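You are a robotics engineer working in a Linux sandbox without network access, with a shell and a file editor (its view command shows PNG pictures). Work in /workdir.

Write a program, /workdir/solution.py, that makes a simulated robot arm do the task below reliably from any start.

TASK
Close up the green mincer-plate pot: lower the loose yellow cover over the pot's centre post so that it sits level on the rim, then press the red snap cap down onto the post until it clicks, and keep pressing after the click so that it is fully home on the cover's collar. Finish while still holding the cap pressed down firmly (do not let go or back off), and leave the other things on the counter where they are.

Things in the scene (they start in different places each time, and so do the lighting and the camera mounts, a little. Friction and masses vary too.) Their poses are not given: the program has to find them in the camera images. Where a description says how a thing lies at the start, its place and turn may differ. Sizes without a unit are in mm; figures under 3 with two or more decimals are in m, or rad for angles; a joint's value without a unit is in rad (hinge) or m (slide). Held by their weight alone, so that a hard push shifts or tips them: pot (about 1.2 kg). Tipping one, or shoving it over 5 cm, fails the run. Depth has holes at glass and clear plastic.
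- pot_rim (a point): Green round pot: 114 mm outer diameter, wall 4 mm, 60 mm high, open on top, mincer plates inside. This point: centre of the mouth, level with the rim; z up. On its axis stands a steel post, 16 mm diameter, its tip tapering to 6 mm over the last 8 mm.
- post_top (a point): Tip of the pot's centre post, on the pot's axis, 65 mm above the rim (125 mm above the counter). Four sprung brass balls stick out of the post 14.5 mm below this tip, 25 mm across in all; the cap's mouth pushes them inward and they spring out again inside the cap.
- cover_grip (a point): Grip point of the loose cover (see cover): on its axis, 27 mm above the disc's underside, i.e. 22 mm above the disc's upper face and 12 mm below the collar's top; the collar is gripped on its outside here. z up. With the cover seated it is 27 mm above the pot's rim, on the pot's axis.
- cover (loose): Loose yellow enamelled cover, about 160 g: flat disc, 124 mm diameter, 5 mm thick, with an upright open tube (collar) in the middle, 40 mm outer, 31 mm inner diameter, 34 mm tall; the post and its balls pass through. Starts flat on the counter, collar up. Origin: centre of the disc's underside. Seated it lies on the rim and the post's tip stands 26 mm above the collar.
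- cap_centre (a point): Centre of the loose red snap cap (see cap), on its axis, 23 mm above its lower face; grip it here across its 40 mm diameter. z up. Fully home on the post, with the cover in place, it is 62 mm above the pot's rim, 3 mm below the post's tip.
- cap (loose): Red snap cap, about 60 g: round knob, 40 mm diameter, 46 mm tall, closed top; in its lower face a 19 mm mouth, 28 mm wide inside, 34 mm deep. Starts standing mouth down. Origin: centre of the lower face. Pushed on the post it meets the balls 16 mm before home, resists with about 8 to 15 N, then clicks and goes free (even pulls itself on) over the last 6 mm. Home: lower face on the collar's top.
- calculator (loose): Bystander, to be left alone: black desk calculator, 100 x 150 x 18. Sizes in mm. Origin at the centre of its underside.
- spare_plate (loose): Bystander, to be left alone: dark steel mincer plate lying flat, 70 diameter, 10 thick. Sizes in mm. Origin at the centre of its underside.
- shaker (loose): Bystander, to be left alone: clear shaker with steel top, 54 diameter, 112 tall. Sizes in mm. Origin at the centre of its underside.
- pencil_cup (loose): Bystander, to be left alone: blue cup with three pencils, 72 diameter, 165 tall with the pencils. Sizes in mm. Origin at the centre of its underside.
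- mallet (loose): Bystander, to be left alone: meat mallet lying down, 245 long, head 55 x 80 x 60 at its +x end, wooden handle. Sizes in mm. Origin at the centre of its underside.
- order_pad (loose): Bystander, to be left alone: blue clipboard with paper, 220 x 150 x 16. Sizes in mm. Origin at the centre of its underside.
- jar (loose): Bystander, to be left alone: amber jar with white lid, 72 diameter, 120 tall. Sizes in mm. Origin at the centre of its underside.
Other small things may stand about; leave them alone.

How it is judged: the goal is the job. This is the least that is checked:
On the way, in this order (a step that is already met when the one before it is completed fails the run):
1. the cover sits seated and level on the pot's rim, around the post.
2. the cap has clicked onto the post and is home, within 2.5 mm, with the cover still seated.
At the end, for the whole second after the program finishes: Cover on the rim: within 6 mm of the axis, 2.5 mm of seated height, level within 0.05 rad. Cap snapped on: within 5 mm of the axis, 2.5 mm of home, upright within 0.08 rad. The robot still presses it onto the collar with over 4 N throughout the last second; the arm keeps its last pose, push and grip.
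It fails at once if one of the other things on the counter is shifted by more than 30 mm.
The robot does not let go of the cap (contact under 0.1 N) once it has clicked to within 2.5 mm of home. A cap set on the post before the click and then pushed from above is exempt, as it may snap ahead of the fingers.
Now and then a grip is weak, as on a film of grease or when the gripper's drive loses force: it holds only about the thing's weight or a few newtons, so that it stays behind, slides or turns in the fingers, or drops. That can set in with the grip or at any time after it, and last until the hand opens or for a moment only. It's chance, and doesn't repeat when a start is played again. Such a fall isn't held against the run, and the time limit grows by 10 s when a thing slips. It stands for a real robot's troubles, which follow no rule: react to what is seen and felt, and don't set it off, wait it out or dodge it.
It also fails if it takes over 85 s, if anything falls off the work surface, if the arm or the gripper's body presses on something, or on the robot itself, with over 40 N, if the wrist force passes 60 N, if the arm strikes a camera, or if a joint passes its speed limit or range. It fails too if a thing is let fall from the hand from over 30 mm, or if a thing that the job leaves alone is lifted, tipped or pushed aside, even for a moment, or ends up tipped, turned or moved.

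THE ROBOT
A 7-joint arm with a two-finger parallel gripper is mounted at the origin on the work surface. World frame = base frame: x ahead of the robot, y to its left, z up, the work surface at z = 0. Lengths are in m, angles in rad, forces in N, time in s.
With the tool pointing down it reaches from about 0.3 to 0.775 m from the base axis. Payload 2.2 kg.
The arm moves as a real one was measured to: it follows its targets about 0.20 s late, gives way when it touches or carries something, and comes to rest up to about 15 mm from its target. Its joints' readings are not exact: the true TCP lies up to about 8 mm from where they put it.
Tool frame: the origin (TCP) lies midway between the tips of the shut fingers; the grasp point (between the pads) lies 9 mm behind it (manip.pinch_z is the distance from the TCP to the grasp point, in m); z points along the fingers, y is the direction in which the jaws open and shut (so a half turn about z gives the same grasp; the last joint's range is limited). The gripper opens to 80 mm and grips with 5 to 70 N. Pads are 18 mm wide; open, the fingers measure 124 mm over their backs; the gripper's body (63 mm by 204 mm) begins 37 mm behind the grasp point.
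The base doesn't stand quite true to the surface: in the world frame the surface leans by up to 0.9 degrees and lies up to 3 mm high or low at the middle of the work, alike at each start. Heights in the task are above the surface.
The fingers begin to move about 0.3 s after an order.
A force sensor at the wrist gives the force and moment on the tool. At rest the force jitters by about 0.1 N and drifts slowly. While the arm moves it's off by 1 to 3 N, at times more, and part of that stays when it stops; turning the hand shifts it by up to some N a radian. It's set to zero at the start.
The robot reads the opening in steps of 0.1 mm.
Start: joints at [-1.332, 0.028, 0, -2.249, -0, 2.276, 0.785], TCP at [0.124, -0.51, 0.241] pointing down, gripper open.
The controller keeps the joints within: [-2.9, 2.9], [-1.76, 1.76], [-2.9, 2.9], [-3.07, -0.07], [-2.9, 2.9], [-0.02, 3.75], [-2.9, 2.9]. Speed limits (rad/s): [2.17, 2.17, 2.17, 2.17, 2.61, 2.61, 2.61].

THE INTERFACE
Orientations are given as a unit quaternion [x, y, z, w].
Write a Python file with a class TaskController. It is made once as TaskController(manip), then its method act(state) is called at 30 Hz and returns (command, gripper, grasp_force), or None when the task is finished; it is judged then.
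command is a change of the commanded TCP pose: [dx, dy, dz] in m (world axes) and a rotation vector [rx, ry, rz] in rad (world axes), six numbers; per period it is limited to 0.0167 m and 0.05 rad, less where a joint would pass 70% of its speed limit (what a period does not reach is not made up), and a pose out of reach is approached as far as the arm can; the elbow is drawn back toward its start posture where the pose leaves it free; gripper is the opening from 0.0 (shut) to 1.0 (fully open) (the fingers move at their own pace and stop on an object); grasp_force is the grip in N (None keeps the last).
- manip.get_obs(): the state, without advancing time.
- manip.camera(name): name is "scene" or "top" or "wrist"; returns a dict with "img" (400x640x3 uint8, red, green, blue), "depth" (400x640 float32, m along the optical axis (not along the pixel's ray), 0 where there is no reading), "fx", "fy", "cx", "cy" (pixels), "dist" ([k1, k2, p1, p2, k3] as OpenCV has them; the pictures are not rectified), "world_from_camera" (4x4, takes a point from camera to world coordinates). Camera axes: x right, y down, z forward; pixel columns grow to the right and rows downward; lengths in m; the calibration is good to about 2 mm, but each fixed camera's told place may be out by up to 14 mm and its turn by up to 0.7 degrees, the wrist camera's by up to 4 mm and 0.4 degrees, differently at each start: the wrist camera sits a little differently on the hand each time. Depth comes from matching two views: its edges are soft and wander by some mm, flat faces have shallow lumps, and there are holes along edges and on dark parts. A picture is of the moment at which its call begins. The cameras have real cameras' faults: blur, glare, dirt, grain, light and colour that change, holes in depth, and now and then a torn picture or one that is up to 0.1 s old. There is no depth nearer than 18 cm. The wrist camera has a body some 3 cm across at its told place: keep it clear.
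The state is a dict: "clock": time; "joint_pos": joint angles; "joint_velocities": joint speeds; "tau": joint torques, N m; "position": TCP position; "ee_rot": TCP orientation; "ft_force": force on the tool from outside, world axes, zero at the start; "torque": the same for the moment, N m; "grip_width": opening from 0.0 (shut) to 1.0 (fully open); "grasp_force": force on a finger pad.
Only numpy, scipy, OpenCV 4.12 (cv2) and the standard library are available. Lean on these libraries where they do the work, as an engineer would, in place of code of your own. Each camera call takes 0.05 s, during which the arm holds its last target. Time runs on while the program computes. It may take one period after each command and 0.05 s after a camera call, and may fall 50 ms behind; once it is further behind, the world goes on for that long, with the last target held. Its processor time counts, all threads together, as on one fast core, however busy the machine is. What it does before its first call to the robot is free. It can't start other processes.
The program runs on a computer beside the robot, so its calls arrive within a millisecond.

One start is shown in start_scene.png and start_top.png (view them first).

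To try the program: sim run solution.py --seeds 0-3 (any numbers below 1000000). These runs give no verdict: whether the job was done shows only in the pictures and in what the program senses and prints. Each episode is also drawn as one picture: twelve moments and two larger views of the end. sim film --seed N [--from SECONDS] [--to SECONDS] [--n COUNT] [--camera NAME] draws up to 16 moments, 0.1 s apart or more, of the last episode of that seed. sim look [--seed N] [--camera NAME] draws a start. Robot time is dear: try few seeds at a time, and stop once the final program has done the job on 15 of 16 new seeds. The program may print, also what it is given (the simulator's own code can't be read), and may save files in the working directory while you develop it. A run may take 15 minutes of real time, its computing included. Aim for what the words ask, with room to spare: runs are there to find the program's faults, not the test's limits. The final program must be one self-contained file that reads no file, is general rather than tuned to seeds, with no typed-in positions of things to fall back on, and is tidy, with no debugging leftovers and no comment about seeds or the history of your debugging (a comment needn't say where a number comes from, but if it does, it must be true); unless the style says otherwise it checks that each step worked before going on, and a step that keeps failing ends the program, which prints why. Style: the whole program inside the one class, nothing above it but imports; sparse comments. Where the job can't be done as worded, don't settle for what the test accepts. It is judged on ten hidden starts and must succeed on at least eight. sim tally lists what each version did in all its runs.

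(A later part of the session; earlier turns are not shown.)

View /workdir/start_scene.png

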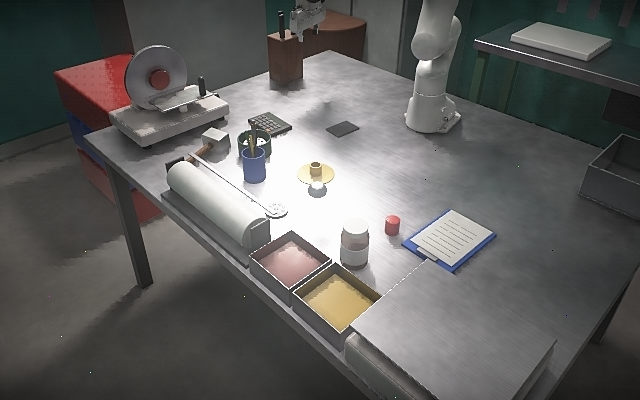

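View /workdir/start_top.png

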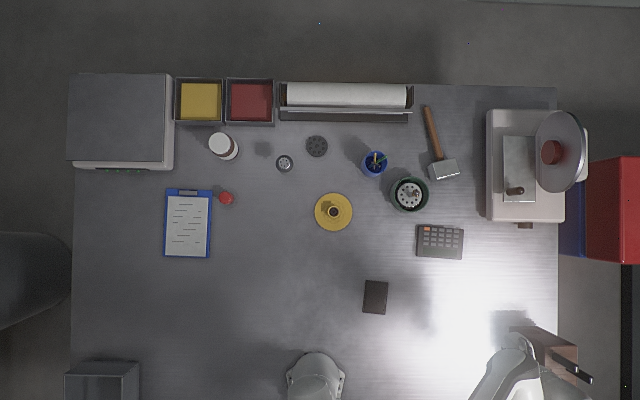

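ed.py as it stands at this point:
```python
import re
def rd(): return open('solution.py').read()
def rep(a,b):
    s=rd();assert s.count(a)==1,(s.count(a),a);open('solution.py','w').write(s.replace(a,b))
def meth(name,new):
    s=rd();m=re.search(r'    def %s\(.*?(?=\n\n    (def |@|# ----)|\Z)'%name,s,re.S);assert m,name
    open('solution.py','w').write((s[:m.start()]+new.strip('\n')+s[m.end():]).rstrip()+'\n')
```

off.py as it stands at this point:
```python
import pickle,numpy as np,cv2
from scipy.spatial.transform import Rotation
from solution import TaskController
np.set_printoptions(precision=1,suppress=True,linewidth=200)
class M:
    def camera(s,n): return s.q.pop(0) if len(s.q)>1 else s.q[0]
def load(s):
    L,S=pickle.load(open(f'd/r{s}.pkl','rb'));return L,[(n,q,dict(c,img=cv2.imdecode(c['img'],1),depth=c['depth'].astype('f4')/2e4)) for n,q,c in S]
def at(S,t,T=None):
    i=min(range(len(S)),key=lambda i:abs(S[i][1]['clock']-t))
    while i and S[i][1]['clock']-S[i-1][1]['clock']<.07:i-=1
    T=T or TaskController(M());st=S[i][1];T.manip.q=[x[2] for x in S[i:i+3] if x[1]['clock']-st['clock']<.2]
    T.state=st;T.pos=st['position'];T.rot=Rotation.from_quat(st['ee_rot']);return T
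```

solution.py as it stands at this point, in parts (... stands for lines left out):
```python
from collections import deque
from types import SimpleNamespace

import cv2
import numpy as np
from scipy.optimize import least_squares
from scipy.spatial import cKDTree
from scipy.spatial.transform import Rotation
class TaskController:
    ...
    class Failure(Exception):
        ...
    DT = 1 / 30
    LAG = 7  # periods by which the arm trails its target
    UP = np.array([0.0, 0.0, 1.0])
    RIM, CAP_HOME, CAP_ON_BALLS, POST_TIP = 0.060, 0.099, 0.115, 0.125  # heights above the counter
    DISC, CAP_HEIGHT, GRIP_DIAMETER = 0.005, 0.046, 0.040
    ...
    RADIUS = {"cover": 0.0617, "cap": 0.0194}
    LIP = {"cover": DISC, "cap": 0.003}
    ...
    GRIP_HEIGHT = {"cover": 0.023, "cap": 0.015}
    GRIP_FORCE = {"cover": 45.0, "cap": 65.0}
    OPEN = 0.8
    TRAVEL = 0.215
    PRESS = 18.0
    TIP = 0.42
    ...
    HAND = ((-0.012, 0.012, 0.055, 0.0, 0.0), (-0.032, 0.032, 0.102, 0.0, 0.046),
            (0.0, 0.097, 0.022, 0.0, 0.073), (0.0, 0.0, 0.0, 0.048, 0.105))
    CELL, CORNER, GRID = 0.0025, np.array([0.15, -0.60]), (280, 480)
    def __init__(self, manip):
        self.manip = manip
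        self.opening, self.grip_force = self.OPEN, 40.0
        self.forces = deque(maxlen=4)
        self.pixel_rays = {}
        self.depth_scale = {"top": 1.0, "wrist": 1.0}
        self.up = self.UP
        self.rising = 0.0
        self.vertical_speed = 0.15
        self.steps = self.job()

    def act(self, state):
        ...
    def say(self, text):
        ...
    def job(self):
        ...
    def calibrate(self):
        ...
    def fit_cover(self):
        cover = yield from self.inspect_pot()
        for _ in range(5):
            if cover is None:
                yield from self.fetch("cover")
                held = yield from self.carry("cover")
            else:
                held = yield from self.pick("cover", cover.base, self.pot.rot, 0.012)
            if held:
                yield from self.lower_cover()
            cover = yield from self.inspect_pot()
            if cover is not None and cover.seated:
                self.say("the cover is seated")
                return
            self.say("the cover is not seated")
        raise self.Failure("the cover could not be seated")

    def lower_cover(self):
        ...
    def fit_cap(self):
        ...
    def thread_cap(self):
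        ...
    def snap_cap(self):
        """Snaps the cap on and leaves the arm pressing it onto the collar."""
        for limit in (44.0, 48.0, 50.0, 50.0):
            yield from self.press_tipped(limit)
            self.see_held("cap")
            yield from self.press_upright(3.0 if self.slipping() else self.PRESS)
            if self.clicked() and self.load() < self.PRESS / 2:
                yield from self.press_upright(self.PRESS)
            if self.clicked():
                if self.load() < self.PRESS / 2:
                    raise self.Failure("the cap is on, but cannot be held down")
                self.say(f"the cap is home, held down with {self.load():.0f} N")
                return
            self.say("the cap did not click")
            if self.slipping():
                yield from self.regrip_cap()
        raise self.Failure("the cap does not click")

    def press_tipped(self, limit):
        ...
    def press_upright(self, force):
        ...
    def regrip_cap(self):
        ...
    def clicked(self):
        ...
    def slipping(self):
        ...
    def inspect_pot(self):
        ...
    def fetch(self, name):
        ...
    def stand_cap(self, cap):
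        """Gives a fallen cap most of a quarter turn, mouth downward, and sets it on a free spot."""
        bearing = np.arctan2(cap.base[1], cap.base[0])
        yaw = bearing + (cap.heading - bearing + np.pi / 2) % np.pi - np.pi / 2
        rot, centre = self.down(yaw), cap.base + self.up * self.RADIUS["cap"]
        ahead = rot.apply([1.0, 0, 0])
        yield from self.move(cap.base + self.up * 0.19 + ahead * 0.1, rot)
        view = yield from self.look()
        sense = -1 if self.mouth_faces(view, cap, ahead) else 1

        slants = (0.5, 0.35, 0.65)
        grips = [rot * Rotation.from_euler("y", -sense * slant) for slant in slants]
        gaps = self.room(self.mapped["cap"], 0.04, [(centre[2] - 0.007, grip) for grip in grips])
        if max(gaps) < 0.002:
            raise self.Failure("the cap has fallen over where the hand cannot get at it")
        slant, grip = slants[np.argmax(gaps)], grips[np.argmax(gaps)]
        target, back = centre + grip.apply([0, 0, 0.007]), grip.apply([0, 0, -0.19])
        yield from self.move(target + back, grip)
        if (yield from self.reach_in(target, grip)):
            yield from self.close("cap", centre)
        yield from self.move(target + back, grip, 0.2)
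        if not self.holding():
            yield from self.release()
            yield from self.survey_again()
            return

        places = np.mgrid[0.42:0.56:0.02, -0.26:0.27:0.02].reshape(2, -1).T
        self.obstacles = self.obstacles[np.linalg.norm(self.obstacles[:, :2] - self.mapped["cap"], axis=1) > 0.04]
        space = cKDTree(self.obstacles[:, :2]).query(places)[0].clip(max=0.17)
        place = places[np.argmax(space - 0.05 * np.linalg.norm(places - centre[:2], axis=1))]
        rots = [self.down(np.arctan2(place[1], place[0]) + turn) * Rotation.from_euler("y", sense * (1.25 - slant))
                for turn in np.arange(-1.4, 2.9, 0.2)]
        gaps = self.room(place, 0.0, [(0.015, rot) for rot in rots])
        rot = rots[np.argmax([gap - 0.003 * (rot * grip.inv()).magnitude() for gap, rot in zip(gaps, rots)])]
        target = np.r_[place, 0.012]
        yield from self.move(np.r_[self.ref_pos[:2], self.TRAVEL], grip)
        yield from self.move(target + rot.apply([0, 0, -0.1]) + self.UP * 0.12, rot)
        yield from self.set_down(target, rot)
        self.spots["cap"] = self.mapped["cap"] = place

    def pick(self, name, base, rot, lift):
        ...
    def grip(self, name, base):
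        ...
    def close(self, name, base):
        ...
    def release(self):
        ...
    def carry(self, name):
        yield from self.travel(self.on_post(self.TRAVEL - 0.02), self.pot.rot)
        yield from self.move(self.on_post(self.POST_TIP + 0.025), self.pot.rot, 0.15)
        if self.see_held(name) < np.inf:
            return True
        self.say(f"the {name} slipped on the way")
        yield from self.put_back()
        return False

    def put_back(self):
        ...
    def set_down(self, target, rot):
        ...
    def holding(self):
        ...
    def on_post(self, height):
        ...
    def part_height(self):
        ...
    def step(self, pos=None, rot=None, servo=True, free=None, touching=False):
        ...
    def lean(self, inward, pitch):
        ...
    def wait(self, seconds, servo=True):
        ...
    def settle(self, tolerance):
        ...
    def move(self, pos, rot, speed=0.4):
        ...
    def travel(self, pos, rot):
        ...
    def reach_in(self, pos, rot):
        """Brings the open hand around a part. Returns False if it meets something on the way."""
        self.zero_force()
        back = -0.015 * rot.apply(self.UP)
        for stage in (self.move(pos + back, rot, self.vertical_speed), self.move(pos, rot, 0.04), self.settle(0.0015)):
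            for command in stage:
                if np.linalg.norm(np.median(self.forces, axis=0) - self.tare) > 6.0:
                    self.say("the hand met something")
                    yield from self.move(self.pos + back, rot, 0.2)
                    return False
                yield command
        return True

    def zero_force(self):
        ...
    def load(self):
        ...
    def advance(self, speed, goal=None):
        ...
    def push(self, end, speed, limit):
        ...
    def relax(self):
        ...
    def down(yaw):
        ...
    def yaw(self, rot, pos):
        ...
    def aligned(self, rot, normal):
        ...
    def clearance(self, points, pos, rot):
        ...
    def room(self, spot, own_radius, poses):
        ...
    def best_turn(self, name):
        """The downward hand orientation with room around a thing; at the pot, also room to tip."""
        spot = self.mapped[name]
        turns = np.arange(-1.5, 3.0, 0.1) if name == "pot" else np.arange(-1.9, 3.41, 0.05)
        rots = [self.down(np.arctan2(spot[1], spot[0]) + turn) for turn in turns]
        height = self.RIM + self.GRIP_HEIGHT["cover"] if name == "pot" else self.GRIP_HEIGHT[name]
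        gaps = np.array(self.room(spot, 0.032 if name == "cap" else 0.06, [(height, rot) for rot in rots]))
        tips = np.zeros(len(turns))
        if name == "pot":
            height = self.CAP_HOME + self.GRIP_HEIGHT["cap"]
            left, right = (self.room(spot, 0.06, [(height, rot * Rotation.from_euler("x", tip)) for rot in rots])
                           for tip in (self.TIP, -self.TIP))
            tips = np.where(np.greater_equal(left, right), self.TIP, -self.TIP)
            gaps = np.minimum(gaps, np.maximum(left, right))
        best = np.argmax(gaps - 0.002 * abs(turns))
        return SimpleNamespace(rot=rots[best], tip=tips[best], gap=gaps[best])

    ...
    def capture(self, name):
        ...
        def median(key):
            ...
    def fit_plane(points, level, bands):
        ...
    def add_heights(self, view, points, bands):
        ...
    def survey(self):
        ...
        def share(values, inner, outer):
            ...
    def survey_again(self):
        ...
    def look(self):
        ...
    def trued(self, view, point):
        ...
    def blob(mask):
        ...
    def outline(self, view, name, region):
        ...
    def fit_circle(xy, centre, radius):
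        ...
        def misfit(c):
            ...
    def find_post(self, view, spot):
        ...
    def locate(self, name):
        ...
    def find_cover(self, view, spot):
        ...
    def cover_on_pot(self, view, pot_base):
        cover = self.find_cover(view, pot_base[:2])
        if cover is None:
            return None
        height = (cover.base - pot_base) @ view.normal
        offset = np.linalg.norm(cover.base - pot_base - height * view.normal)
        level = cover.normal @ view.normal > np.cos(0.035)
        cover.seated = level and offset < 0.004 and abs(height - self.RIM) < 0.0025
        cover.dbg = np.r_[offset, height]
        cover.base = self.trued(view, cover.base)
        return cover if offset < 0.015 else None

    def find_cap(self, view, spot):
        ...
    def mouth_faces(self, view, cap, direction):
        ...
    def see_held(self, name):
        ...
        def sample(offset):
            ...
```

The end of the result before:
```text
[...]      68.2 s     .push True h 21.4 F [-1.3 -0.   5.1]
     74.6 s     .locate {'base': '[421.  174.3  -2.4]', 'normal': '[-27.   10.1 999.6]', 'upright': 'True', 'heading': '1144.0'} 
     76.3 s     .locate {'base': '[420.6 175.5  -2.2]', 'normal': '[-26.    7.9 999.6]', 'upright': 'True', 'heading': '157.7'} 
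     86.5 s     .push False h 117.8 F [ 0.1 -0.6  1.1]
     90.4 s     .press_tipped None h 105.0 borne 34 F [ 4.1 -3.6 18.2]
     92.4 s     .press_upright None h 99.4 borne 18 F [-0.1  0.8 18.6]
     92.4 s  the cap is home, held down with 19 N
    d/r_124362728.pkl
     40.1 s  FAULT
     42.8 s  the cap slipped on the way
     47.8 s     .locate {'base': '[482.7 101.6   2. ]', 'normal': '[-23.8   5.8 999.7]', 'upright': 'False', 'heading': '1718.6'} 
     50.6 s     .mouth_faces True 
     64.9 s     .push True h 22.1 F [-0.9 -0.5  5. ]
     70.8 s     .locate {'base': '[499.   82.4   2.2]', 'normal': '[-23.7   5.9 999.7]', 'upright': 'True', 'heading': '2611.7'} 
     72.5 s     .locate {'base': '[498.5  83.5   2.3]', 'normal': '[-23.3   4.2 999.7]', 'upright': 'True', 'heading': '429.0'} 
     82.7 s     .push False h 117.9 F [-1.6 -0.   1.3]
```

```bash
cd /workdir; cat > p9.py <<'E'
from ed import *
open('solution.py','w').write(''.join(l for l in open('bak.py') if '.dbg' not in l))
rep("        best = np.argmax(gaps - 0.002 * abs(turns))\n",'''        liked = 0 if name == "pot" else self.yaw(self.ref_rot, self.pos) - np.arctan2(self.pos[1], self.pos[0])
        best = np.argmax(gaps - 0.002 * abs(turns - liked))
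''')
rep('''        yield from self.travel(self.on_post(self.TRAVEL - 0.02), self.pot.rot)
        yield from self.move(self.on_post(self.POST_TIP + 0.025), self.pot.rot, 0.15)
''','''        route = chain(self.travel(self.on_post(self.TRAVEL - 0.02), self.pot.rot),
                      self.move(self.on_post(self.POST_TIP + 0.025), self.pot.rot, 0.15))
        while self.holding() and (command := next(route, None)):
            yield command
''')
rep("from types","from itertools import chain\nfrom types")
rep('''        for stage in (self.move(pos + back, rot, self.vertical_speed), self.move(pos, rot, 0.04), self.settle(0.0015)):
            for command in stage:
                if np.linalg.norm(np.median(self.forces, axis=0) - self.tare) > 6.0:
                    self.say("the hand met something")
                    yield from self.move(self.pos + back, rot, 0.2)
                    return False
                yield command
''','''        route = chain(self.move(pos + back, rot, self.vertical_speed), self.move(pos, rot, 0.04), self.settle(0.0015))
        for command in route:
            yield command
            if np.linalg.norm(np.median(self.forces, axis=0) - self.tare) > 6.0:
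                self.say("the hand met something")
                yield from self.move(self.pos + back, rot, 0.3)
                return False
''')
rep("        yield from self.move(np.r_[self.ref_pos[:2], self.TRAVEL], grip)\n        yield from self.move(target + rot.apply([0, 0, -0.1]) + self.UP * 0.12, rot)","        yield from self.move(target + rot.apply([0, 0, -0.1]) + self.UP * 0.12, rot)")
rep("        yield from self.move(target + back, grip, 0.2)\n","        yield from self.move(np.r_[(target + back)[:2], self.TRAVEL], grip, 0.25)\n")
rep('''            if self.clicked():
                if self.load() < self.PRESS / 2:
                    raise self.Failure("the cap is on, but cannot be held down")
                self.say(f"the cap is home, held down with {self.load():.0f} N")
''','''            if self.clicked():
                gap = self.part_height() - self.CAP_HOME
                if gap > 0.0025 or self.load() < self.PRESS / 2:
                    raise self.Failure("the cap has clicked, but does not seem to be pressed home")
                self.say(f"the cap is home ({1000 * gap:+.1f} mm), held down with {self.load():.0f} N")
''')
rep('self.say("the cover is seated")','self.say(f"the cover is seated, {1000 * cover.offset:.1f} mm off the axis")')
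rep("        offset = np.linalg.norm(cover.base","        cover.offset = np.linalg.norm(cover.base")
rep("level and offset <","level and cover.offset <")
rep("cover if offset <","cover if cover.offset <")
rep("        self.steps = self.job()\n",'''        self.in_hand = np.zeros(3)  # centre of the held part's underside, tool frame
        self.gripped = None  # the same, as first seen after the fingers closed
        self.steps = self.job()
''')
E
cp solution.py bak.py; python3 p9.py; cat solution.py; awk 'length>120' solution.py
```

```text
from collections import deque
from itertools import chain
from types import SimpleNamespace

import cv2
import numpy as np
from scipy.optimize import least_squares
from scipy.spatial import cKDTree
from scipy.spatial.transform import Rotation


class TaskController:
    """Seats the cover on the pot, snaps the cap onto the post and holds it down.

    The job is a generator that yields one command per period. The top camera gives rough
    places and the obstacles. The wrist camera measures both the post and the part in the
    hand, so that its mounting error cancels when one is put on the other.
    """

    class Failure(Exception):
        pass

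    DT = 1 / 30
    LAG = 7  # periods by which the arm trails its target
    UP = np.array([0.0, 0.0, 1.0])

    RIM, CAP_HOME, CAP_ON_BALLS, POST_TIP = 0.060, 0.099, 0.115, 0.125  # heights above the counter
    DISC, CAP_HEIGHT, GRIP_DIAMETER = 0.005, 0.046, 0.040
    # The edge that the wrist camera sees of a part: its radius and its height above the underside.
    RADIUS = {"cover": 0.0617, "cap": 0.0194}
    LIP = {"cover": DISC, "cap": 0.003}
    # TCP above the part's underside; the cover is held high so that the post clears the palm.
    GRIP_HEIGHT = {"cover": 0.023, "cap": 0.015}
    GRIP_FORCE = {"cover": 45.0, "cap": 65.0}
    OPEN = 0.8
    TRAVEL = 0.215
    PRESS = 18.0
    TIP = 0.42

    # Fingers, body, camera and wrist in the tool frame: x from, x to, half width, rounding, set-back.
    HAND = ((-0.012, 0.012, 0.055, 0.0, 0.0), (-0.032, 0.032, 0.102, 0.0, 0.046),
            (0.0, 0.097, 0.022, 0.0, 0.073), (0.0, 0.0, 0.0, 0.048, 0.105))
    CELL, CORNER, GRID = 0.0025, np.array([0.15, -0.60]), (280, 480)

    def __init__(self, manip):
        self.manip = manip
        self.opening, self.grip_force = self.OPEN, 40.0
        self.forces = deque(maxlen=4)
        self.pixel_rays = {}
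        self.depth_scale = {"top": 1.0, "wrist": 1.0}
        self.up = self.UP
        self.rising = 0.0
        self.vertical_speed = 0.15
        self.in_hand = np.zeros(3)  # centre of the held part's underside, tool frame
        self.gripped = None  # the same, as first seen after the fingers closed
        self.steps = self.job()

    def act(self, state):
        self.state = state
        self.pos = np.array(state["position"])
        self.rot = Rotation.from_quat(state["ee_rot"])
        self.forces.append(np.array(state["ft_force"]))
        try:
            return next(self.steps, None)
        except self.Failure as reason:
            print(f"Giving up: {reason}")
            return None

    def say(self, text):
        print(f"{self.state['clock']:5.1f} s  {text}")

    # ---- the job ----

    def job(self):
        self.ref_pos, self.ref_rot = self.pos, self.rot
        self.trail = deque([(self.pos, self.rot)] * self.LAG, self.LAG)
        self.survey()
        yield from self.calibrate()
        yield from self.fit_cover()
        yield from self.fit_cap()

    def calibrate(self):
        """Looks at the cover from two heights for the depth scale and the counter's true normal.

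        The joints misreport the hand's tilt, so the direction in which to move the hand (self.up)
        differs from the normal that the wrist camera sees and to which the hand is turned.
        """
        for _ in range(3):
            spot, rot = self.spots["cover"], self.best_turn("cover").rot
            on_axis, radii = [], []
            for height in (0.29, 0.15):
                yield from self.move(np.r_[spot, height], rot)
                cover = self.find_cover((yield from self.look()), spot)
                if cover is None:
                    break
                spot = cover.base[:2]
                on_axis.append(cover.base + cover.normal * ((self.pos - cover.base) @ cover.normal))
                radii.append(cover.radius)
            else:
                self.up = (on_axis[0] - on_axis[1]) / np.linalg.norm(on_axis[0] - on_axis[1])
                self.depth_scale["wrist"] = float(self.RADIUS["cover"] / np.mean(radii))
                self.spots["cover"] = spot
                if self.up[2] > np.cos(0.035):
                    return
            yield from self.survey_again()
        raise self.Failure("the cover could not be found and measured")

    def fit_cover(self):
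        cover = yield from self.inspect_pot()
        for _ in range(5):
            if cover is None:
                yield from self.fetch("cover")
                held = yield from self.carry("cover")
            else:
                held = yield from self.pick("cover", cover.base, self.pot.rot, 0.012)
            if held:
                yield from self.lower_cover()
            cover = yield from self.inspect_pot()
            if cover is not None and cover.seated:
                self.say(f"the cover is seated, {1000 * cover.offset:.1f} mm off the axis")
                return
            self.say("the cover is not seated")
        raise self.Failure("the cover could not be seated")

    def lower_cover(self):
        yield from self.move(self.on_post(min(self.part_height(), self.POST_TIP + 0.008)), self.pot.rot, 0.08)
        yield from self.settle(0.0015)
        self.zero_force()
        blocked = yield from self.push(self.on_post(self.RIM + 0.012), 0.045, 6.0)
        if not blocked:
            yield from self.push(self.on_post(self.RIM - 0.004), 0.014, 4.0)
        yield from self.relax()
        if self.holding() and self.part_height() > self.RIM + 0.015:
            self.say("the cover caught on the post")
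            yield from self.put_back()
        else:
            yield from self.release()

    def fit_cap(self):
        for _ in range(4):
            yield from self.fetch("cap")
            if (yield from self.carry("cap")):
                if (yield from self.thread_cap()):
                    yield from self.snap_cap()
                    return
                self.say("the cap did not go onto the post")
                yield from self.put_back()
                yield from self.inspect_pot()
        raise self.Failure("the cap could not be put on the post")

    def thread_cap(self):
        yield from self.move(self.on_post(self.POST_TIP + 0.004), self.pot.rot, 0.05)
        yield from self.settle(0.001)
        self.zero_force()
        if (yield from self.push(self.on_post(self.POST_TIP - 0.007), 0.014, 9.0)):
            yield from self.relax()
            return False
        return self.holding()

    def snap_cap(self):
        """Snaps the cap on and leaves the arm pressing it onto the collar."""
        for limit in (44.0, 48.0, 50.0, 50.0):
            yield from self.press_tipped(limit)
            self.see_held("cap")
            yield from self.press_upright(3.0 if self.slipping() else self.PRESS)
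            if self.clicked() and self.load() < self.PRESS / 2:
                yield from self.press_upright(self.PRESS)
            if self.clicked():
                gap = self.part_height() - self.CAP_HOME
                if gap > 0.0025 or self.load() < self.PRESS / 2:
                    raise self.Failure("the cap has clicked, but does not seem to be pressed home")
                self.say(f"the cap is home ({1000 * gap:+.1f} mm), held down with {self.load():.0f} N")
                return
            self.say("the cap did not click")
            if self.slipping():
                yield from self.regrip_cap()
        raise self.Failure("the cap does not click")

    def press_tipped(self, limit):
        """Presses until something gives.

        Pushed straight, the cap needs nearly all the force the wrist may bear. Tipped, its mouth
        takes the balls in turn and it has less far to jump onto the collar.
        """
        tipped = self.pot.rot * Rotation.from_euler("x", self.pot.tip)
        heights = deque(maxlen=4)
        for _ in range(240):
            heights.append(self.part_height())
            gave = self.borne > 8 and heights[0] - heights[-1] > 0.0018
            if gave or self.clicked() or self.slipping() or self.load() > limit:
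                break
            yield self.advance(0.018, tipped)

    def press_upright(self, force):
        heights = deque(maxlen=10)
        for _ in range(150):
            lack = force - self.load()
            heights.append(self.part_height())
            if abs(lack) > 2 or (self.rot * self.pot.rot.inv()).magnitude() > 0.015:
                heights.clear()
            elif len(heights) == heights.maxlen and np.ptp(heights) < 0.0004:
                break
            yield self.advance(np.clip(0.003 * lack, -0.04, 0.025), self.pot.rot)
        self.see_held("cap")

    def regrip_cap(self):
        self.say("the grip on the cap is weak, gripping it anew")
        yield from self.relax()
        base = self.pos + self.rot.apply(self.in_hand) + self.up * (self.CAP_ON_BALLS - self.part_height())
        yield from self.release()
        self.in_hand = np.r_[self.in_hand[:2], self.GRIP_HEIGHT["cap"]]
        yield from self.move(base - self.pot.rot.apply(self.in_hand), self.pot.rot, 0.05)
        yield from self.settle(0.0015)
        if not (yield from self.grip("cap", base)):
            raise self.Failure("the cap could not be gripped again on the post")

    def clicked(self):
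        return self.part_height() < self.CAP_HOME + 0.005

    def slipping(self):
        return self.gripped[2] - self.in_hand[2] > 0.005 or self.state["grasp_force"] < self.grip_force / 2

    def inspect_pot(self):
        """Measures the post. Returns the cover if it lies around the post, else None."""
        for _ in range(3):
            spot = self.spots["pot"]
            plan = self.best_turn("pot")
            yield from self.travel(np.r_[spot, self.TRAVEL + 0.005] + plan.rot.apply([0.012, 0, 0]), plan.rot)
            view = yield from self.look()
            base = self.find_post(view, spot)
            if base is not None:
                self.spots["pot"] = base[:2]
                rot = self.aligned(plan.rot, view.normal)
                self.pot = SimpleNamespace(base=self.trued(view, base), rot=rot, tip=plan.tip)
                return self.cover_on_pot(view, base)
            yield from self.survey_again()
        raise self.Failure("the pot's post could not be found")

    def fetch(self, name):
        """Finds a part on the counter and lifts it a little."""
        for _ in range(5):
            plan = self.best_turn(name)
            yield from self.travel(np.r_[self.spots[name], self.TRAVEL], plan.rot)
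            self.vertical_speed = 0.15 if plan.gap > 0.014 else 0.06
            part = yield from self.locate(name)
            if part is not None and not part.upright:
                yield from self.stand_cap(part)
                continue
            for attempt in range(4):
                if part is None or not part.upright:
                    break
                rot = self.aligned(plan.rot, part.normal)
                if attempt == 0:
                    yield from self.move(part.base + self.up * 0.19, rot)
                elif (yield from self.pick(name, part.base, rot, 0.022)):
                    return
                yield from self.move(part.base + self.up * 0.138, rot, max(self.vertical_speed, 0.1))
                part = yield from self.locate(name)
            yield from self.survey_again()
        raise self.Failure(f"the {name} could not be picked up")

    def stand_cap(self, cap):
        """Gives a fallen cap most of a quarter turn, mouth downward, and sets it on a free spot."""
        bearing = np.arctan2(cap.base[1], cap.base[0])
        yaw = bearing + (cap.heading - bearing + np.pi / 2) % np.pi - np.pi / 2
        rot, centre = self.down(yaw), cap.base + self.up * self.RADIUS["cap"]
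        ahead = rot.apply([1.0, 0, 0])
        yield from self.move(cap.base + self.up * 0.19 + ahead * 0.1, rot)
        view = yield from self.look()
        sense = -1 if self.mouth_faces(view, cap, ahead) else 1

        slants = (0.5, 0.35, 0.65)
        grips = [rot * Rotation.from_euler("y", -sense * slant) for slant in slants]
        gaps = self.room(self.mapped["cap"], 0.04, [(centre[2] - 0.007, grip) for grip in grips])
        if max(gaps) < 0.002:
            raise self.Failure("the cap has fallen over where the hand cannot get at it")
        slant, grip = slants[np.argmax(gaps)], grips[np.argmax(gaps)]
        target, back = centre + grip.apply([0, 0, 0.007]), grip.apply([0, 0, -0.19])
        yield from self.move(target + back, grip)
        if (yield from self.reach_in(target, grip)):
            yield from self.close("cap", centre)
        yield from self.move(np.r_[(target + back)[:2], self.TRAVEL], grip, 0.25)
        if not self.holding():
            yield from self.release()
            yield from self.survey_again()
            return

        places = np.mgrid[0.42:0.56:0.02, -0.26:0.27:0.02].reshape(2, -1).T
        self.obstacles = self.obstacles[np.linalg.norm(self.obstacles[:, :2] - self.mapped["cap"], axis=1) > 0.04]
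        space = cKDTree(self.obstacles[:, :2]).query(places)[0].clip(max=0.17)
        place = places[np.argmax(space - 0.05 * np.linalg.norm(places - centre[:2], axis=1))]
        rots = [self.down(np.arctan2(place[1], place[0]) + turn) * Rotation.from_euler("y", sense * (1.25 - slant))
                for turn in np.arange(-1.4, 2.9, 0.2)]
        gaps = self.room(place, 0.0, [(0.015, rot) for rot in rots])
        rot = rots[np.argmax([gap - 0.003 * (rot * grip.inv()).magnitude() for gap, rot in zip(gaps, rots)])]
        target = np.r_[place, 0.012]
        yield from self.move(target + rot.apply([0, 0, -0.1]) + self.UP * 0.12, rot)
        yield from self.set_down(target, rot)
        self.spots["cap"] = self.mapped["cap"] = place

    def pick(self, name, base, rot, lift):
        """Grips a part and lifts it a little; a grip that proves weak is taken anew."""
        above = -rot.apply(self.UP) * self.GRIP_HEIGHT[name]
        if not (yield from self.reach_in(base + above, rot)):
            return False
        self.origin = (base + above, rot)
        for _ in range(3):
            if (yield from self.grip(name, base)) and not self.slipping():
                yield from self.move(base + above + self.up * lift, rot, 0.05)
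                yield from self.wait(0.25)
                if self.see_held(name) < 0.003 and not self.slipping():
                    return True
                if self.holding():
                    self.zero_force()
                    yield from self.push(base + above + self.up * 0.002, 0.025, 3.0)
                    yield from self.relax()
            self.say(f"the grip on the {name} did not hold")
            between_fingers = self.holding()
            yield from self.release()
            if not between_fingers:
                break
            yield from self.move(base + above, rot, 0.04)
            yield from self.settle(0.0015)
        return False

    def grip(self, name, base):
        yield from self.close(name, base)
< truncated lines 328-541 >
...wnward hand orientation with room around a thing; at the pot, also room to tip."""
        spot = self.mapped[name]
        turns = np.arange(-1.5, 3.0, 0.1) if name == "pot" else np.arange(-1.9, 3.41, 0.05)
        rots = [self.down(np.arctan2(spot[1], spot[0]) + turn) for turn in turns]
        height = self.RIM + self.GRIP_HEIGHT["cover"] if name == "pot" else self.GRIP_HEIGHT[name]
        gaps = np.array(self.room(spot, 0.032 if name == "cap" else 0.06, [(height, rot) for rot in rots]))
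        tips = np.zeros(len(turns))
        if name == "pot":
            height = self.CAP_HOME + self.GRIP_HEIGHT["cap"]
            left, right = (self.room(spot, 0.06, [(height, rot * Rotation.from_euler("x", tip)) for rot in rots])
                           for tip in (self.TIP, -self.TIP))
            tips = np.where(np.greater_equal(left, right), self.TIP, -self.TIP)
            gaps = np.minimum(gaps, np.maximum(left, right))
        liked = 0 if name == "pot" else self.yaw(self.ref_rot, self.pos) - np.arctan2(self.pos[1], self.pos[0])
        best = np.argmax(gaps - 0.002 * abs(turns - liked))
        return SimpleNamespace(rot=rots[best], tip=tips[best], gap=gaps[best])

    # ---- vision ----

    def capture(self, name):
        """A picture with a world ray and point per pixel; the median of three drops torn frames."""
        shots = [self.manip.camera(name) for _ in range(3)]
        cam = shots[-1]
        matrix = np.array([[cam["fx"], 0, cam["cx"]], [0, cam["fy"], cam["cy"]], [0, 0, 1]])
        lens = (matrix, np.asarray(cam["dist"], float))
        if name not in self.pixel_rays:
            rows, cols = cam["depth"].shape
            pixels = np.dstack(np.meshgrid(np.arange(cols), np.arange(rows))).astype("f4")
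            flat = cv2.undistortPoints(pixels.reshape(-1, 1, 2), *lens)
            self.pixel_rays[name] = np.dstack([flat.reshape(rows, cols, 2), np.ones((rows, cols), "f4")])

        def median(key):
            a, b, c = (shot[key] for shot in shots)
            return np.maximum(np.minimum(a, b), np.minimum(np.maximum(a, b), c))

        pose = np.asarray(cam["world_from_camera"], "f4")
        rays, depth = cv2.transform(self.pixel_rays[name], pose[:3, :3]), median("depth") * self.depth_scale[name]
        r, g, b = cv2.split(cv2.GaussianBlur(median("img"), (3, 3), 0).astype("f4"))
        level = np.maximum(np.maximum(r, g), b) + 10
        colour = {"cover": (np.minimum(r, 1.2 * g) - b) / level * (g - b > 0.35 * (r - b)),
                  "cap": (r - np.maximum(g, b)) / level * (g - b < 0.3 * (r - b)),
                  "pot": (g - np.maximum(r, b)) / level}
        return SimpleNamespace(lens=lens, pose=pose, eye=pose[:3, 3], rays=rays, depth=depth, valid=depth > 0,
                               colour=colour, points=rays * depth[..., None] + pose[:3, 3])

    @staticmethod
    def fit_plane(points, level, bands):
        """Fits z = ax + by + c to the points within ever narrower bands, starting at z = level."""
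        design = np.c_[points[:, :2], np.ones(len(points))]
        plane = np.array([0, 0, level])
        for band in bands:
            near = abs(points[:, 2] - design @ plane) < band
            if near.sum() > 20:
                plane = np.linalg.lstsq(design[near], points[near, 2], rcond=None)[0]
        normal = np.r_[-plane[:2], 1]
        return normal / np.linalg.norm(normal), plane[2] / np.linalg.norm(normal)

    def add_heights(self, view, points, bands):
        counts, edges = np.histogram(points[:, 2], 14, (-0.035, 0.035))
        view.normal, view.level = self.fit_plane(points, edges[counts.argmax()] + 0.0025, bands)
        view.height = np.where(view.valid, view.points @ view.normal - view.level, -1)

    def survey(self):
        """Finds the three things and the obstacles from above, by colour, height and size."""
        view = self.capture("top")
        cells = np.floor((view.points[..., :2] - self.CORNER) / self.CELL).astype(int)
        keep = view.valid & np.all((cells >= 0) & (cells < self.GRID), axis=2)
        self.add_heights(view, view.points[keep][::7], (0.02, 0.01, 0.005, 0.004))
        index = np.ravel_multi_index(cells[keep].T, self.GRID)

        def share(values, inner, outer):
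            n = int(outer / self.CELL) + 1
            radius = np.hypot(*np.mgrid[-n:n + 1, -n:n + 1]) * self.CELL
            ring = ((radius >= inner) & (radius <= outer)).astype("f4")
            grids = (np.bincount(index, w, np.prod(self.GRID)).reshape(self.GRID) for w in (values, None))
            total, count = (cv2.filter2D(grid.astype("f4"), -1, ring) for grid in grids)
            return total / np.maximum(count, 0.2 * ring.sum())

        h = view.height[keep]
        yellow = np.clip((view.colour["cover"][keep] - 0.05) / 0.15, 0, 1)
        red = np.clip((view.colour["cap"][keep] - 0.05) / 0.2, 0, 1)
        green = np.clip(view.colour["pot"][keep] / 0.08, 0, 1)
        scores = {
            "cover": share(yellow * (1 + 0.3 * (h < 0.02)), 0.025, 0.06) - share(yellow, 0.066, 0.08),
            "cap": (0.7 * share(red, 0, 0.018) - share(red, 0.028, 0.04)
                    + 0.7 * share(abs(h - 0.044) < 0.014, 0, 0.016) * share(h < 0.022, 0.028, 0.04)),
            "pot": (share((h > 0.02) & (h < 0.075), 0.02, 0.056) * share(h < 0.025, 0.066, 0.076)
                    + 0.5 * share(h > 0.08, 0, 0.01) * share(h < 0.075, 0.025, 0.05)
                    + 0.5 * share(green, 0.048, 0.06))}
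        self.scores = scores
        self.mapped = {name: self.CORNER + self.CELL * (np.array(np.unravel_index(score.argmax(), self.GRID)) + 0.5)
                       for name, score in scores.items()}
        self.spots = dict(self.mapped)

        # Soft depth edges are snapped to their near or far side, or they would swell the obstacles.
        box = np.ones((3, 3), "u1")
        near, far = cv2.erode(np.where(view.valid, view.depth, 9), box), cv2.dilate(view.depth, box)
        depth = np.where(view.depth - near < far - view.depth, near, far)
        points = view.eye + view.rays[keep] * depth[keep, None]
        points[:, 2] = points @ view.normal - view.level
        self.obstacles = points[points[:, 2] > 0.014]

    def survey_again(self):
        side = np.copysign(1.0, self.pos[1])
        yield from self.travel(np.array([0.27, 0.33 * side, 0.28]), self.down(0.9 * side))
        yield from self.wait(0.3)
        self.survey()

    def look(self):
        yield from self.wait(0.35)
        for _ in range(20):
            before = self.pos
            yield from self.wait(0.067, servo=False)
            if np.linalg.norm(self.pos - before) < 0.0002:
                break
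        view = self.capture("wrist")
        self.add_heights(view, view.points[::5, ::5][view.valid[::5, ::5]], (0.008, 0.004, 0.002, 0.002))
        return view

    def trued(self, view, point):
        """A point seen from the wrist, corrected for the hand's misreported tilt."""
        return self.pos + Rotation.align_vectors([self.up], [view.normal])[0].apply(point - self.pos)

    @staticmethod
    def blob(mask):
        count, labels, stats, _ = cv2.connectedComponentsWithStats(mask.astype("u1"))
        return labels == 1 + stats[1:, cv2.CC_STAT_AREA].argmax() if count > 1 else mask

    def outline(self, view, name, region):
        """Rays along the edge of the part's patch of colour, and the patch."""
        colour = view.colour[name]
        core = self.blob((colour > 0.12) & region)
        if core.sum() < 500:
            return None, None
        patch = self.blob((colour > np.clip(0.4 * np.median(colour[core]), 0.07, 0.2)) & region)
        contours = cv2.findContours(patch.astype("u1"), cv2.RETR_EXTERNAL, cv2.CHAIN_APPROX_NONE)[0]
        u, v = max(contours, key=len)[:, 0].T
        inside = (u > 1) & (v > 1) & (u < patch.shape[1] - 2) & (v < patch.shape[0] - 2)
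        return (view.rays[v[inside], u[inside]], patch) if inside.sum() > 60 else (None, None)

    @staticmethod
    def fit_circle(xy, centre, radius):
        """Returns centre, radius and the share of the points that lie on the circle."""
        def misfit(c):
            return np.hypot(*(xy - c[:2]).T) - c[2]

        fit = least_squares(misfit, np.r_[centre, radius], loss="cauchy", f_scale=0.0007, max_nfev=40)
        return fit.x[:2], fit.x[2], np.mean(abs(fit.fun) < 0.0012)

    def find_post(self, view, spot):
        """The point where the post's axis meets the counter."""
        near = np.linalg.norm(view.points[..., :2] - spot, axis=2) < 0.045
        head = self.blob(near & (abs(view.height - self.POST_TIP + 0.005) < 0.015))
        if head.sum() < 300:
            return None
        top = np.percentile(view.height[head], 98)
        tip = view.points[head & (view.height > top - 0.007)].mean(axis=0, dtype=float)
        if abs(top - self.POST_TIP) > 0.006:
            return None
        return tip - view.normal * (tip @ view.normal - view.level)

    def locate(self, name):
        view = yield from self.look()
        part = (self.find_cover if name == "cover" else self.find_cap)(view, self.spots[name])
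        if part is not None:
            part.base = self.trued(view, part.base)
            self.spots[name] = part.base[:2]
        return part

    def find_cover(self, view, spot):
        near = np.linalg.norm(view.points[..., :2] - spot, axis=2) < 0.1
        rays, patch = self.outline(view, "cover", near | ~view.valid)
        if rays is None or (patch & view.valid).sum() < 3000:
            return None
        points = view.points[patch & view.valid][::10]
        normal, level = self.fit_plane(points, np.median(points[:, 2]), (0.06, 0.012, 0.006, 0.003, 0.002))
        if abs(np.median(view.height[patch]) - self.DISC) < 0.002 and normal @ view.normal > np.cos(0.03):
            normal, level = view.normal, view.level + self.DISC
        flat = Rotation.align_vectors([self.UP], [normal])[0]
        edge = flat.apply(view.eye + rays * ((level - view.eye @ normal) / (rays @ normal))[:, None])
        centre, radius, good = self.fit_circle(edge[:, :2], flat.apply(points.mean(axis=0))[:2], self.RADIUS["cover"])
        if good < 0.4 or abs(radius - self.RADIUS["cover"]) > 0.004:
            return None
        return SimpleNamespace(base=flat.inv().apply(np.r_[centre, level - self.DISC]), normal=normal,
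                               radius=radius, upright=True)

    def cover_on_pot(self, view, pot_base):
        cover = self.find_cover(view, pot_base[:2])
        if cover is None:
            return None
        height = (cover.base - pot_base) @ view.normal
        cover.offset = np.linalg.norm(cover.base - pot_base - height * view.normal)
        level = cover.normal @ view.normal > np.cos(0.035)
        cover.seated = level and cover.offset < 0.004 and abs(height - self.RIM) < 0.0025
        cover.base = self.trued(view, cover.base)
        return cover if cover.offset < 0.015 else None

    def find_cap(self, view, spot):
        """The cap's topmost slice is a disc if it stands, a ring if upturned, oblong if it lies."""
        near = np.linalg.norm(view.points[..., :2] - spot, axis=2) < 0.07
        patch = self.blob(near & (view.colour["cap"] > 0.08) & (view.height > 0.01))
        if patch.sum() < 1000:
            return None
        near = np.linalg.norm(view.points[..., :2] - view.points[patch][:, :2].mean(axis=0), axis=2) < 0.04
        top = np.percentile(view.height[patch], 90)
        face = view.points[self.blob(near & (abs(view.height - top) < 0.004))]
        face = (face - np.outer(face @ view.normal - view.level, view.normal))[:, :2]
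        hull = cv2.convexHull((face * 1000).astype("f4"))
        _, sides, angle = cv2.minAreaRect(hull)
        standing = min(sides) > 34
        if not (34 < max(sides) < (44 if standing else 52) and min(sides) > 15):
            return None
        moments = cv2.moments(hull)
        xy = np.array([moments["m10"], moments["m01"]]) / moments["m00"] / 1000
        closed = np.mean(np.linalg.norm(face - xy, axis=1) < 0.007) > 0.05
        support = top - (self.CAP_HEIGHT if standing else self.GRIP_DIAMETER)
        base = np.r_[xy, (view.level - xy @ view.normal[:2]) / view.normal[2]]
        return SimpleNamespace(base=base + view.normal * support * (support > 0.003), normal=view.normal,
                               upright=standing and closed, heading=np.radians(angle + 90 * (sides[1] > sides[0])))

    def mouth_faces(self, view, cap, direction):
        """Whether the end of the lying cap that points this way has a hole in its middle."""
        axes = np.array([direction, np.cross(self.UP, direction), view.normal])
        along, across, height = axes @ (view.points[view.valid] - cap.base).T
        band = (abs(height - self.RADIUS["cap"]) < 0.006) & (abs(across) < 0.025) & (abs(along) < 0.04)
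        if band.sum() < 50:
            raise self.Failure("the fallen cap could not be made out")
        face = band & (along > np.percentile(along[band], 85) - 0.0025)
        middle = np.mean(np.percentile(across[face], [3, 97]))
        return np.mean(abs(across[face] - middle) < 0.005) < 0.15

    def see_held(self, name):
        """Updates where the part is in the hand. Returns how far it has slid, inf if it is lost.

        Candidate places are scored by the colour contrast across the part's near edge.
        """
        if not self.holding():
            return np.inf
        view = self.capture("wrist")
        colour = cv2.GaussianBlur(cv2.undistort(view.colour[name], *view.lens), (0, 0), 2)
        if self.gripped is None:
            self.mount = (self.rot.inv().apply(view.eye - self.pos), self.rot.as_matrix().T @ view.pose[:3, :3])
            self.edge_radius = self.RADIUS[name]
            trials = np.mgrid[-6:6.1:0.3, -7.5:7.6:0.3, 0:1, -12:13:6]
        else:
            trials = np.mgrid[-8:8.1:0.4, 0:1, -18:24.1:0.5, 0:1]
        trials = trials.reshape(4, -1).T / 1000
        shifts, radii = trials[:, :3], self.edge_radius * (1 + trials[:, 3])
        angles = np.linspace(-1.2, 1.2, 25)
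        arc = np.c_[np.cos(angles), np.sin(angles), 0 * angles]
        eye, axes = self.mount
        centres = self.in_hand + shifts - self.UP * self.LIP[name] - eye

        def sample(offset):
            points = centres[:, None] + arc * (radii + offset)[:, None, None]
            pixels = cv2.transform(points.astype("f4"), view.lens[0] @ axes.T)
            return cv2.remap(colour, pixels[..., :2] / pixels[..., 2:], None, cv2.INTER_LINEAR,
                             borderMode=cv2.BORDER_REPLICATE)

        contrast = (sample(-0.0006) - sample(0.0006)).mean(axis=1)
        best = np.argmax(contrast * (1 - abs(shifts) @ [25, 10, 6]))
        if contrast[best] < 0.03:
            return np.inf
        self.in_hand, self.edge_radius = self.in_hand + shifts[best], radii[best]
        if self.gripped is None:
            self.gripped = self.in_hand
        return np.linalg.norm(self.in_hand - self.gripped)
```

```bash
cd /workdir; cat > p10.py <<'E'
from ed import *
rep("        self.scores = scores\n","")
rep("contrast[best] < 0.03","contrast[best] < 0.06")
rep("if gap > 0.0025 or self.load()","if gap > 0.0025 or self.askew() > 0.05 or self.load()")
rep("(self.rot * self.pot.rot.inv()).magnitude() > 0.015","self.askew() > 0.015")
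rep("    def clicked(self):","    def askew(self):\n        return (self.rot * self.pot.rot.inv()).magnitude()\n\n    def clicked(self):")
E
python3 p10.py; sim run solution.py --seeds 100-107 | tee f1.txt | sed 's/(forces smoothed.*limit)//' | grep -v printed
cat > chk.py <<'E'
import sys,subprocess,re,cv2,numpy as np
t=open(sys.argv[1]).read();rows=[]
for s,T in re.findall(r'seed (\d+): ran \(([\d.]+)',t):
    f=subprocess.run(f'sim film --seed {s} --from 0 --to {T} --n 2 --camera top',shell=True,capture_output=True,text=True).stdout.split()[-1]
    I=cv2.imread(f);w=I.shape[1]//2;a,b=(cv2.resize(x,(600,450))[100:300,120:490] for x in(I[:,:w],I[:,w:]))
    g=[cv2.cvtColor(x,6) for x in(a,b)];d=cv2.resize(np.dstack([g[0],g[1],g[0]]),(555,300))
    F=cv2.imread(re.search(rf'seed {s} drawn, picture: (\S+)',t)[1])[675:,:600]
    r=np.hstack([d,cv2.resize(F,(400,300))]);cv2.putText(r,s,(5,290),0,.8,(0,255,255),2);rows.append(r)
if len(rows)%2:rows.append(rows[0]*0)
cv2.imwrite('m.png',np.vstack([np.hstack(rows[i:i+2]) for i in range(0,len(rows),2)]))
E
python3 chk.py f1.txt
```

View /workdir/m.png

```text
seed 100: ran (56.28 s, 0.19 s of it while the program computed)
  peaks : {'wrist_N': 46.23, 'joint_speed': 0.29}
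     29.9 s  the cover is seated, 0.3 mm off the axis
     54.8 s  the cap is home (+0.3 mm), held down with 18 N
seed 101: ran (54.36 s, 0.17 s of it while the program computed)
  peaks : {'wrist_N': 31.17, 'joint_speed': 0.42}
     31.5 s  the cover is seated, 0.9 mm off the axis
     52.9 s  the cap is home (+0.0 mm), held down with 18 N
seed 102: ran (53.43 s, 0.17 s of it while the program computed)
  peaks : {'wrist_N': 39.81, 'joint_speed': 0.35}
     31.3 s  the cover is seated, 1.6 mm off the axis
     52.0 s  the cap is home (-1.2 mm), held down with 19 N
seed 103: ran (58.91 s, 0.19 s of it while the program computed)
  peaks : {'wrist_N': 38.92, 'joint_speed': 0.64}
     27.5 s  the cover is seated, 0.5 mm off the axis
     38.3 s  the grip on the cap did not hold
     57.5 s  the cap is home (+0.1 mm), held down with 19 N
seed 104: ran (52.13 s, 0.15 s of it while the program computed)
  peaks : {'wrist_N': 33.82, 'joint_speed': 0.34}
     29.3 s  the cover is seated, 0.9 mm off the axis
     50.7 s  the cap is home (-1.1 mm), held down with 18 N
seed 105: ran (52.74 s, 0.16 s of it while the program computed)
  peaks : {'wrist_N': 37.98, 'joint_speed': 0.37}
     27.9 s  the cover is seated, 2.4 mm off the axis
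     51.3 s  the cap is home (-0.3 mm), held down with 19 N
seed 106: ran (56.55 s, 0.17 s of it while the program computed)
  peaks : {'wrist_N': 36.36, 'joint_speed': 0.38}
     27.9 s  the cover is seated, 0.6 mm off the axis
     38.0 s  the grip on the cap did not hold
     55.1 s  the cap is home (+2.0 mm), held down with 18 N
seed 107: ran (52.55 s, 0.17 s of it while the program computed)
  peaks : {'wrist_N': 41.55, 'joint_speed': 0.35}
     30.2 s  the cover is seated, 0.9 mm off the axis
     51.1 s  the cap is home (+0.6 mm), held down with 19 N
seed 100 drawn, picture: /workdir/pics/film_55_100.png
seed 101 drawn, picture: /workdir/pics/film_55_101.png
seed 102 drawn, picture: /workdir/pics/film_55_102.png
seed 103 drawn, picture: /workdir/pics/film_55_103.png
seed 104 drawn, picture: /workdir/pics/film_55_104.png
seed 105 drawn, picture: /workdir/pics/film_55_105.png
seed 106 drawn, picture: /workdir/pics/film_55_106.png
seed 107 drawn, picture: /workdir/pics/film_55_107.png
8 run
```

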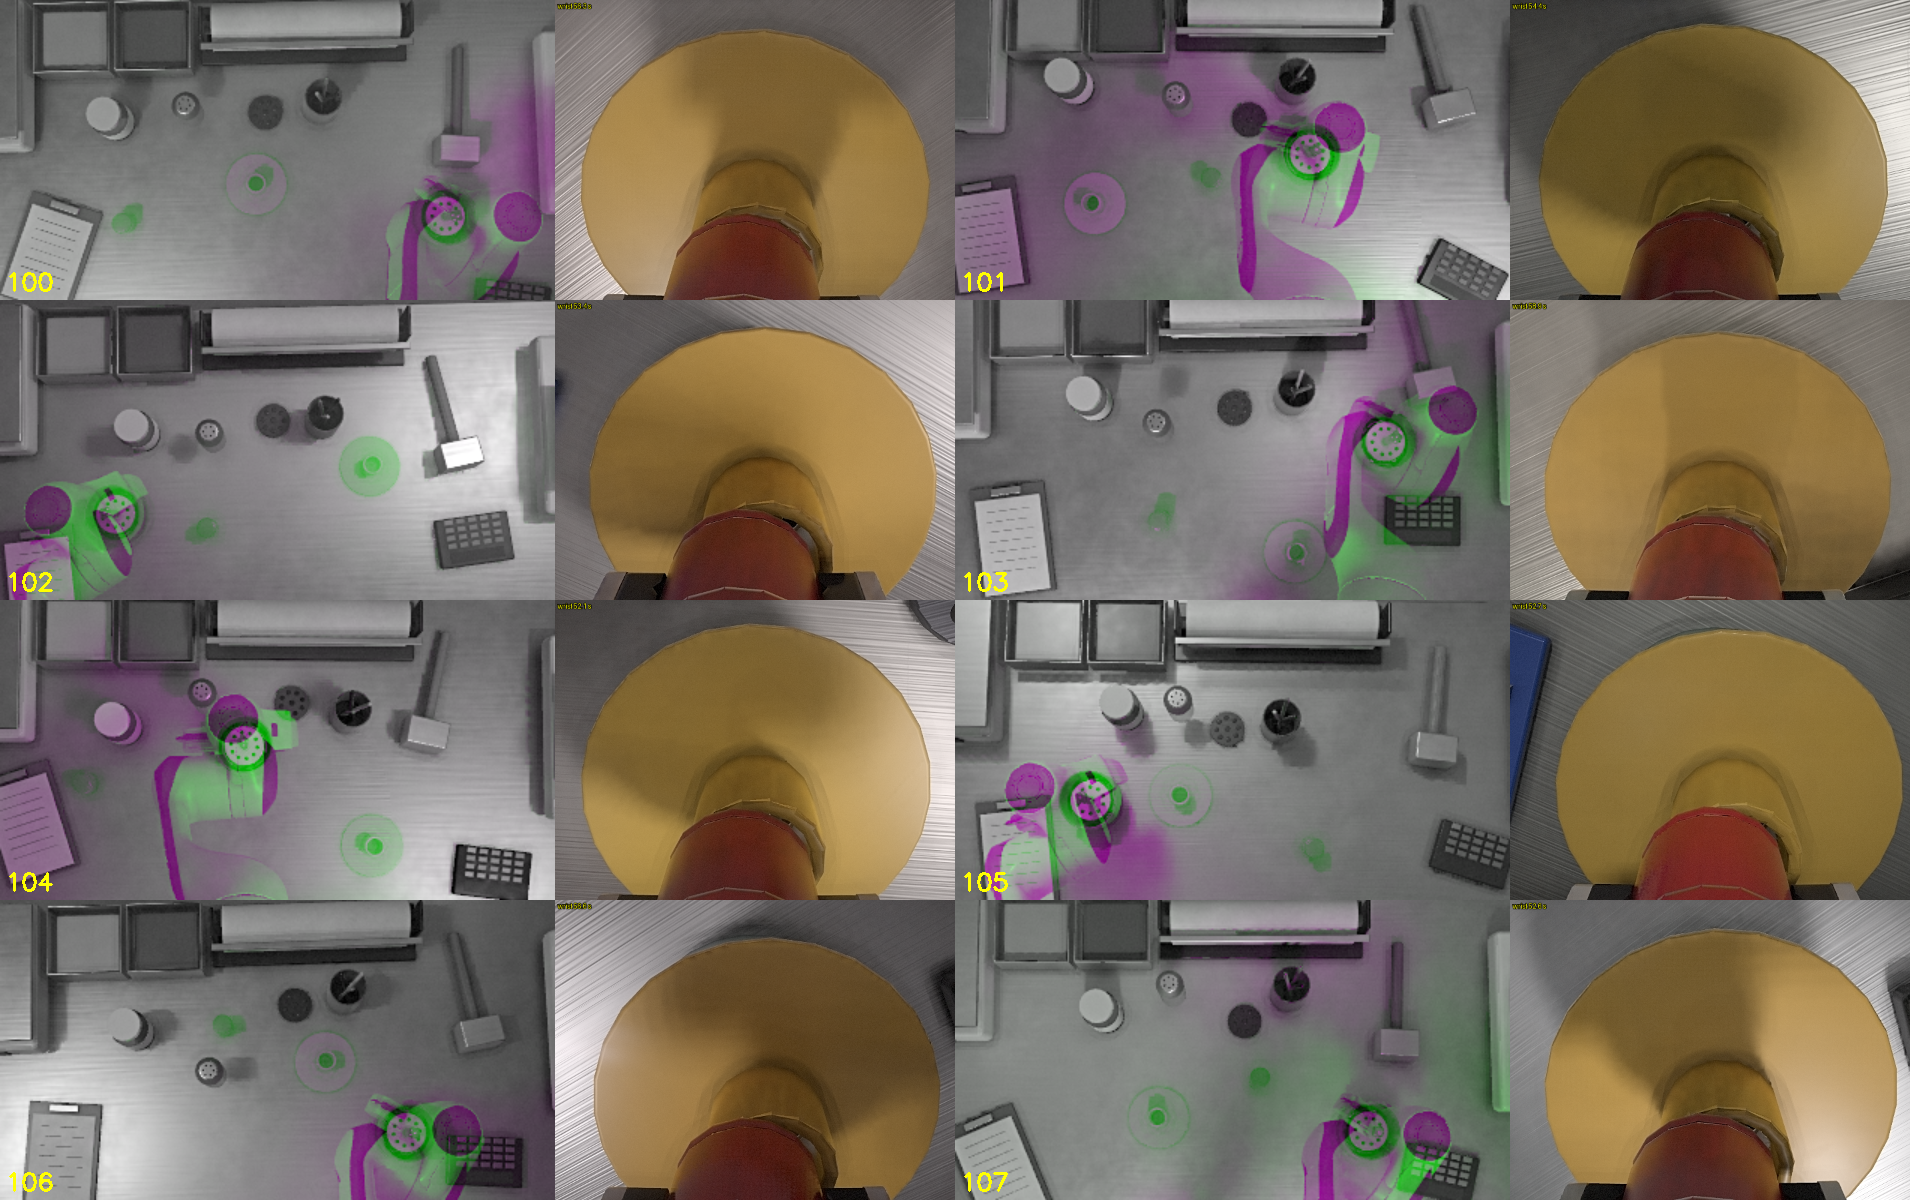

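```bash
cd /workdir; cat > t12.py <<'E'
from off import *
import sys
for s in sys.argv[1:]:
  L,S=load(s);print(s)
  for n,st,c in S[-3:]:
    T=at(S,st['clock']);v=T.capture('wrist');rays,_=T.outline(v,'cover',True)
    R0=Rotation.from_quat(L[-1]['ee_rot']);r=R0.inv().apply(rays);xy=r[:,:2]/r[:,2:]*.2
    c,R,g=T.fit_circle(xy,*cv2.minEnclosingCircle(xy.astype('f4')));p=R0.inv().apply(v.eye-L[-1]['position'])+np.r_[c,.2]*.0617/R
    print('  %.1f'%st['clock'],'disc',p*1e3,round(g,2),'mouth',R0.inv().apply(T.pos+T.rot.apply([0,0,.014])-L[-1]['position'])*1e3,'tilt',(R0.inv()*T.rot).as_rotvec()[0].round(2))
E
python3 t12.py 6 7 8 9 10 11 12 click
```

```text
6
  50.4 disc [ 1.3  4.6 47.9] 0.76 mouth [  6.1  -0.8 -54.5] tilt -0.0
  57.1 disc [-1.6  7.8 50.8] 0.64 mouth [-1.3  2.8 11.1] tilt 0.42
  59.0 disc [-0.2  6.7 48.6] 0.65 mouth [ 0.  0. 14.] tilt -0.0
7
  59.5 disc [ 0.6  1.2 47.4] 0.78 mouth [  7.3   3.  -43.6] tilt -0.01
  65.9 disc [-2.   4.4 48.9] 0.68 mouth [-1.8  2.3 10.3] tilt 0.42
  67.9 disc [-0.8  3.1 48.1] 0.65 mouth [ 0.  0. 14.] tilt -0.0
8
  56.8 disc [ 3.9  4.3 48.1] 0.72 mouth [  2.    5.6 -54.5] tilt 0.0
  63.2 disc [ 0.1  5.9 51.1] 0.74 mouth [-1.5  2.8 12.2] tilt 0.42
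  65.2 disc [ 2.8  4.1 48.6] 0.64 mouth [ 0. -0. 14.] tilt -0.0
9
  62.7 disc [ 3.   0.2 48.7] 0.55 mouth [  2.3  -0.4 -55.6] tilt -0.01
  70.2 disc [ 0.5 -4.1 49.4] 0.6 mouth [-0.4 -2.2  8.8] tilt -0.42
  72.2 disc [ 1.2 -2.3 49.5] 0.63 mouth [-0.  0. 14.] tilt 0.0
10
  41.9 disc [ 0.1  8.9 48.4] 0.83 mouth [  1.1   6.6 -54.8] tilt -0.0
  48.3 disc [-1.7  4.9 49.1] 0.57 mouth [-1.3  2.5 11.4] tilt 0.43
  50.2 disc [-0.7  4.4 49. ] 0.67 mouth [ 0.  0. 14.] tilt -0.0
11
  84.5 disc [ 0.4  5.6 47.9] 0.79 mouth [  6.1   3.4 -43.4] tilt -0.0
  90.5 disc [-2.6  7.9 49.2] 0.67 mouth [-1.8  1.7 12. ] tilt 0.42
  92.5 disc [-1.7  6.7 48.5] 0.67 mouth [ 0.  0. 14.] tilt -0.0
12
  57.8 disc [-0.4  1.8 48.6] 0.72 mouth [-0.3  2.2 -2.8] tilt -0.0
  62.8 disc [-2.1  5.1 50.8] 0.71 mouth [-1.3  2.8 10.1] tilt 0.42
  64.8 disc [-2.4  4.4 49.2] 0.64 mouth [-0. -0. 14.] tilt -0.0
click
Traceback (most recent call last):
  File "/workdir/t12.py", line 7, in <module>
    R0=Rotation.from_quat(L[-1]['ee_rot']);r=R0.inv().apply(rays);xy=r[:,:2]/r[:,2:]*.2
                                             ~~~~~~~~~~~~~~^^^^^^
  File "scipy/spatial/transform/_rotation.pyx", line 2579, in scipy.spatial.transform._rotation.Rotation.apply
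IndexError: tuple index out of range
```

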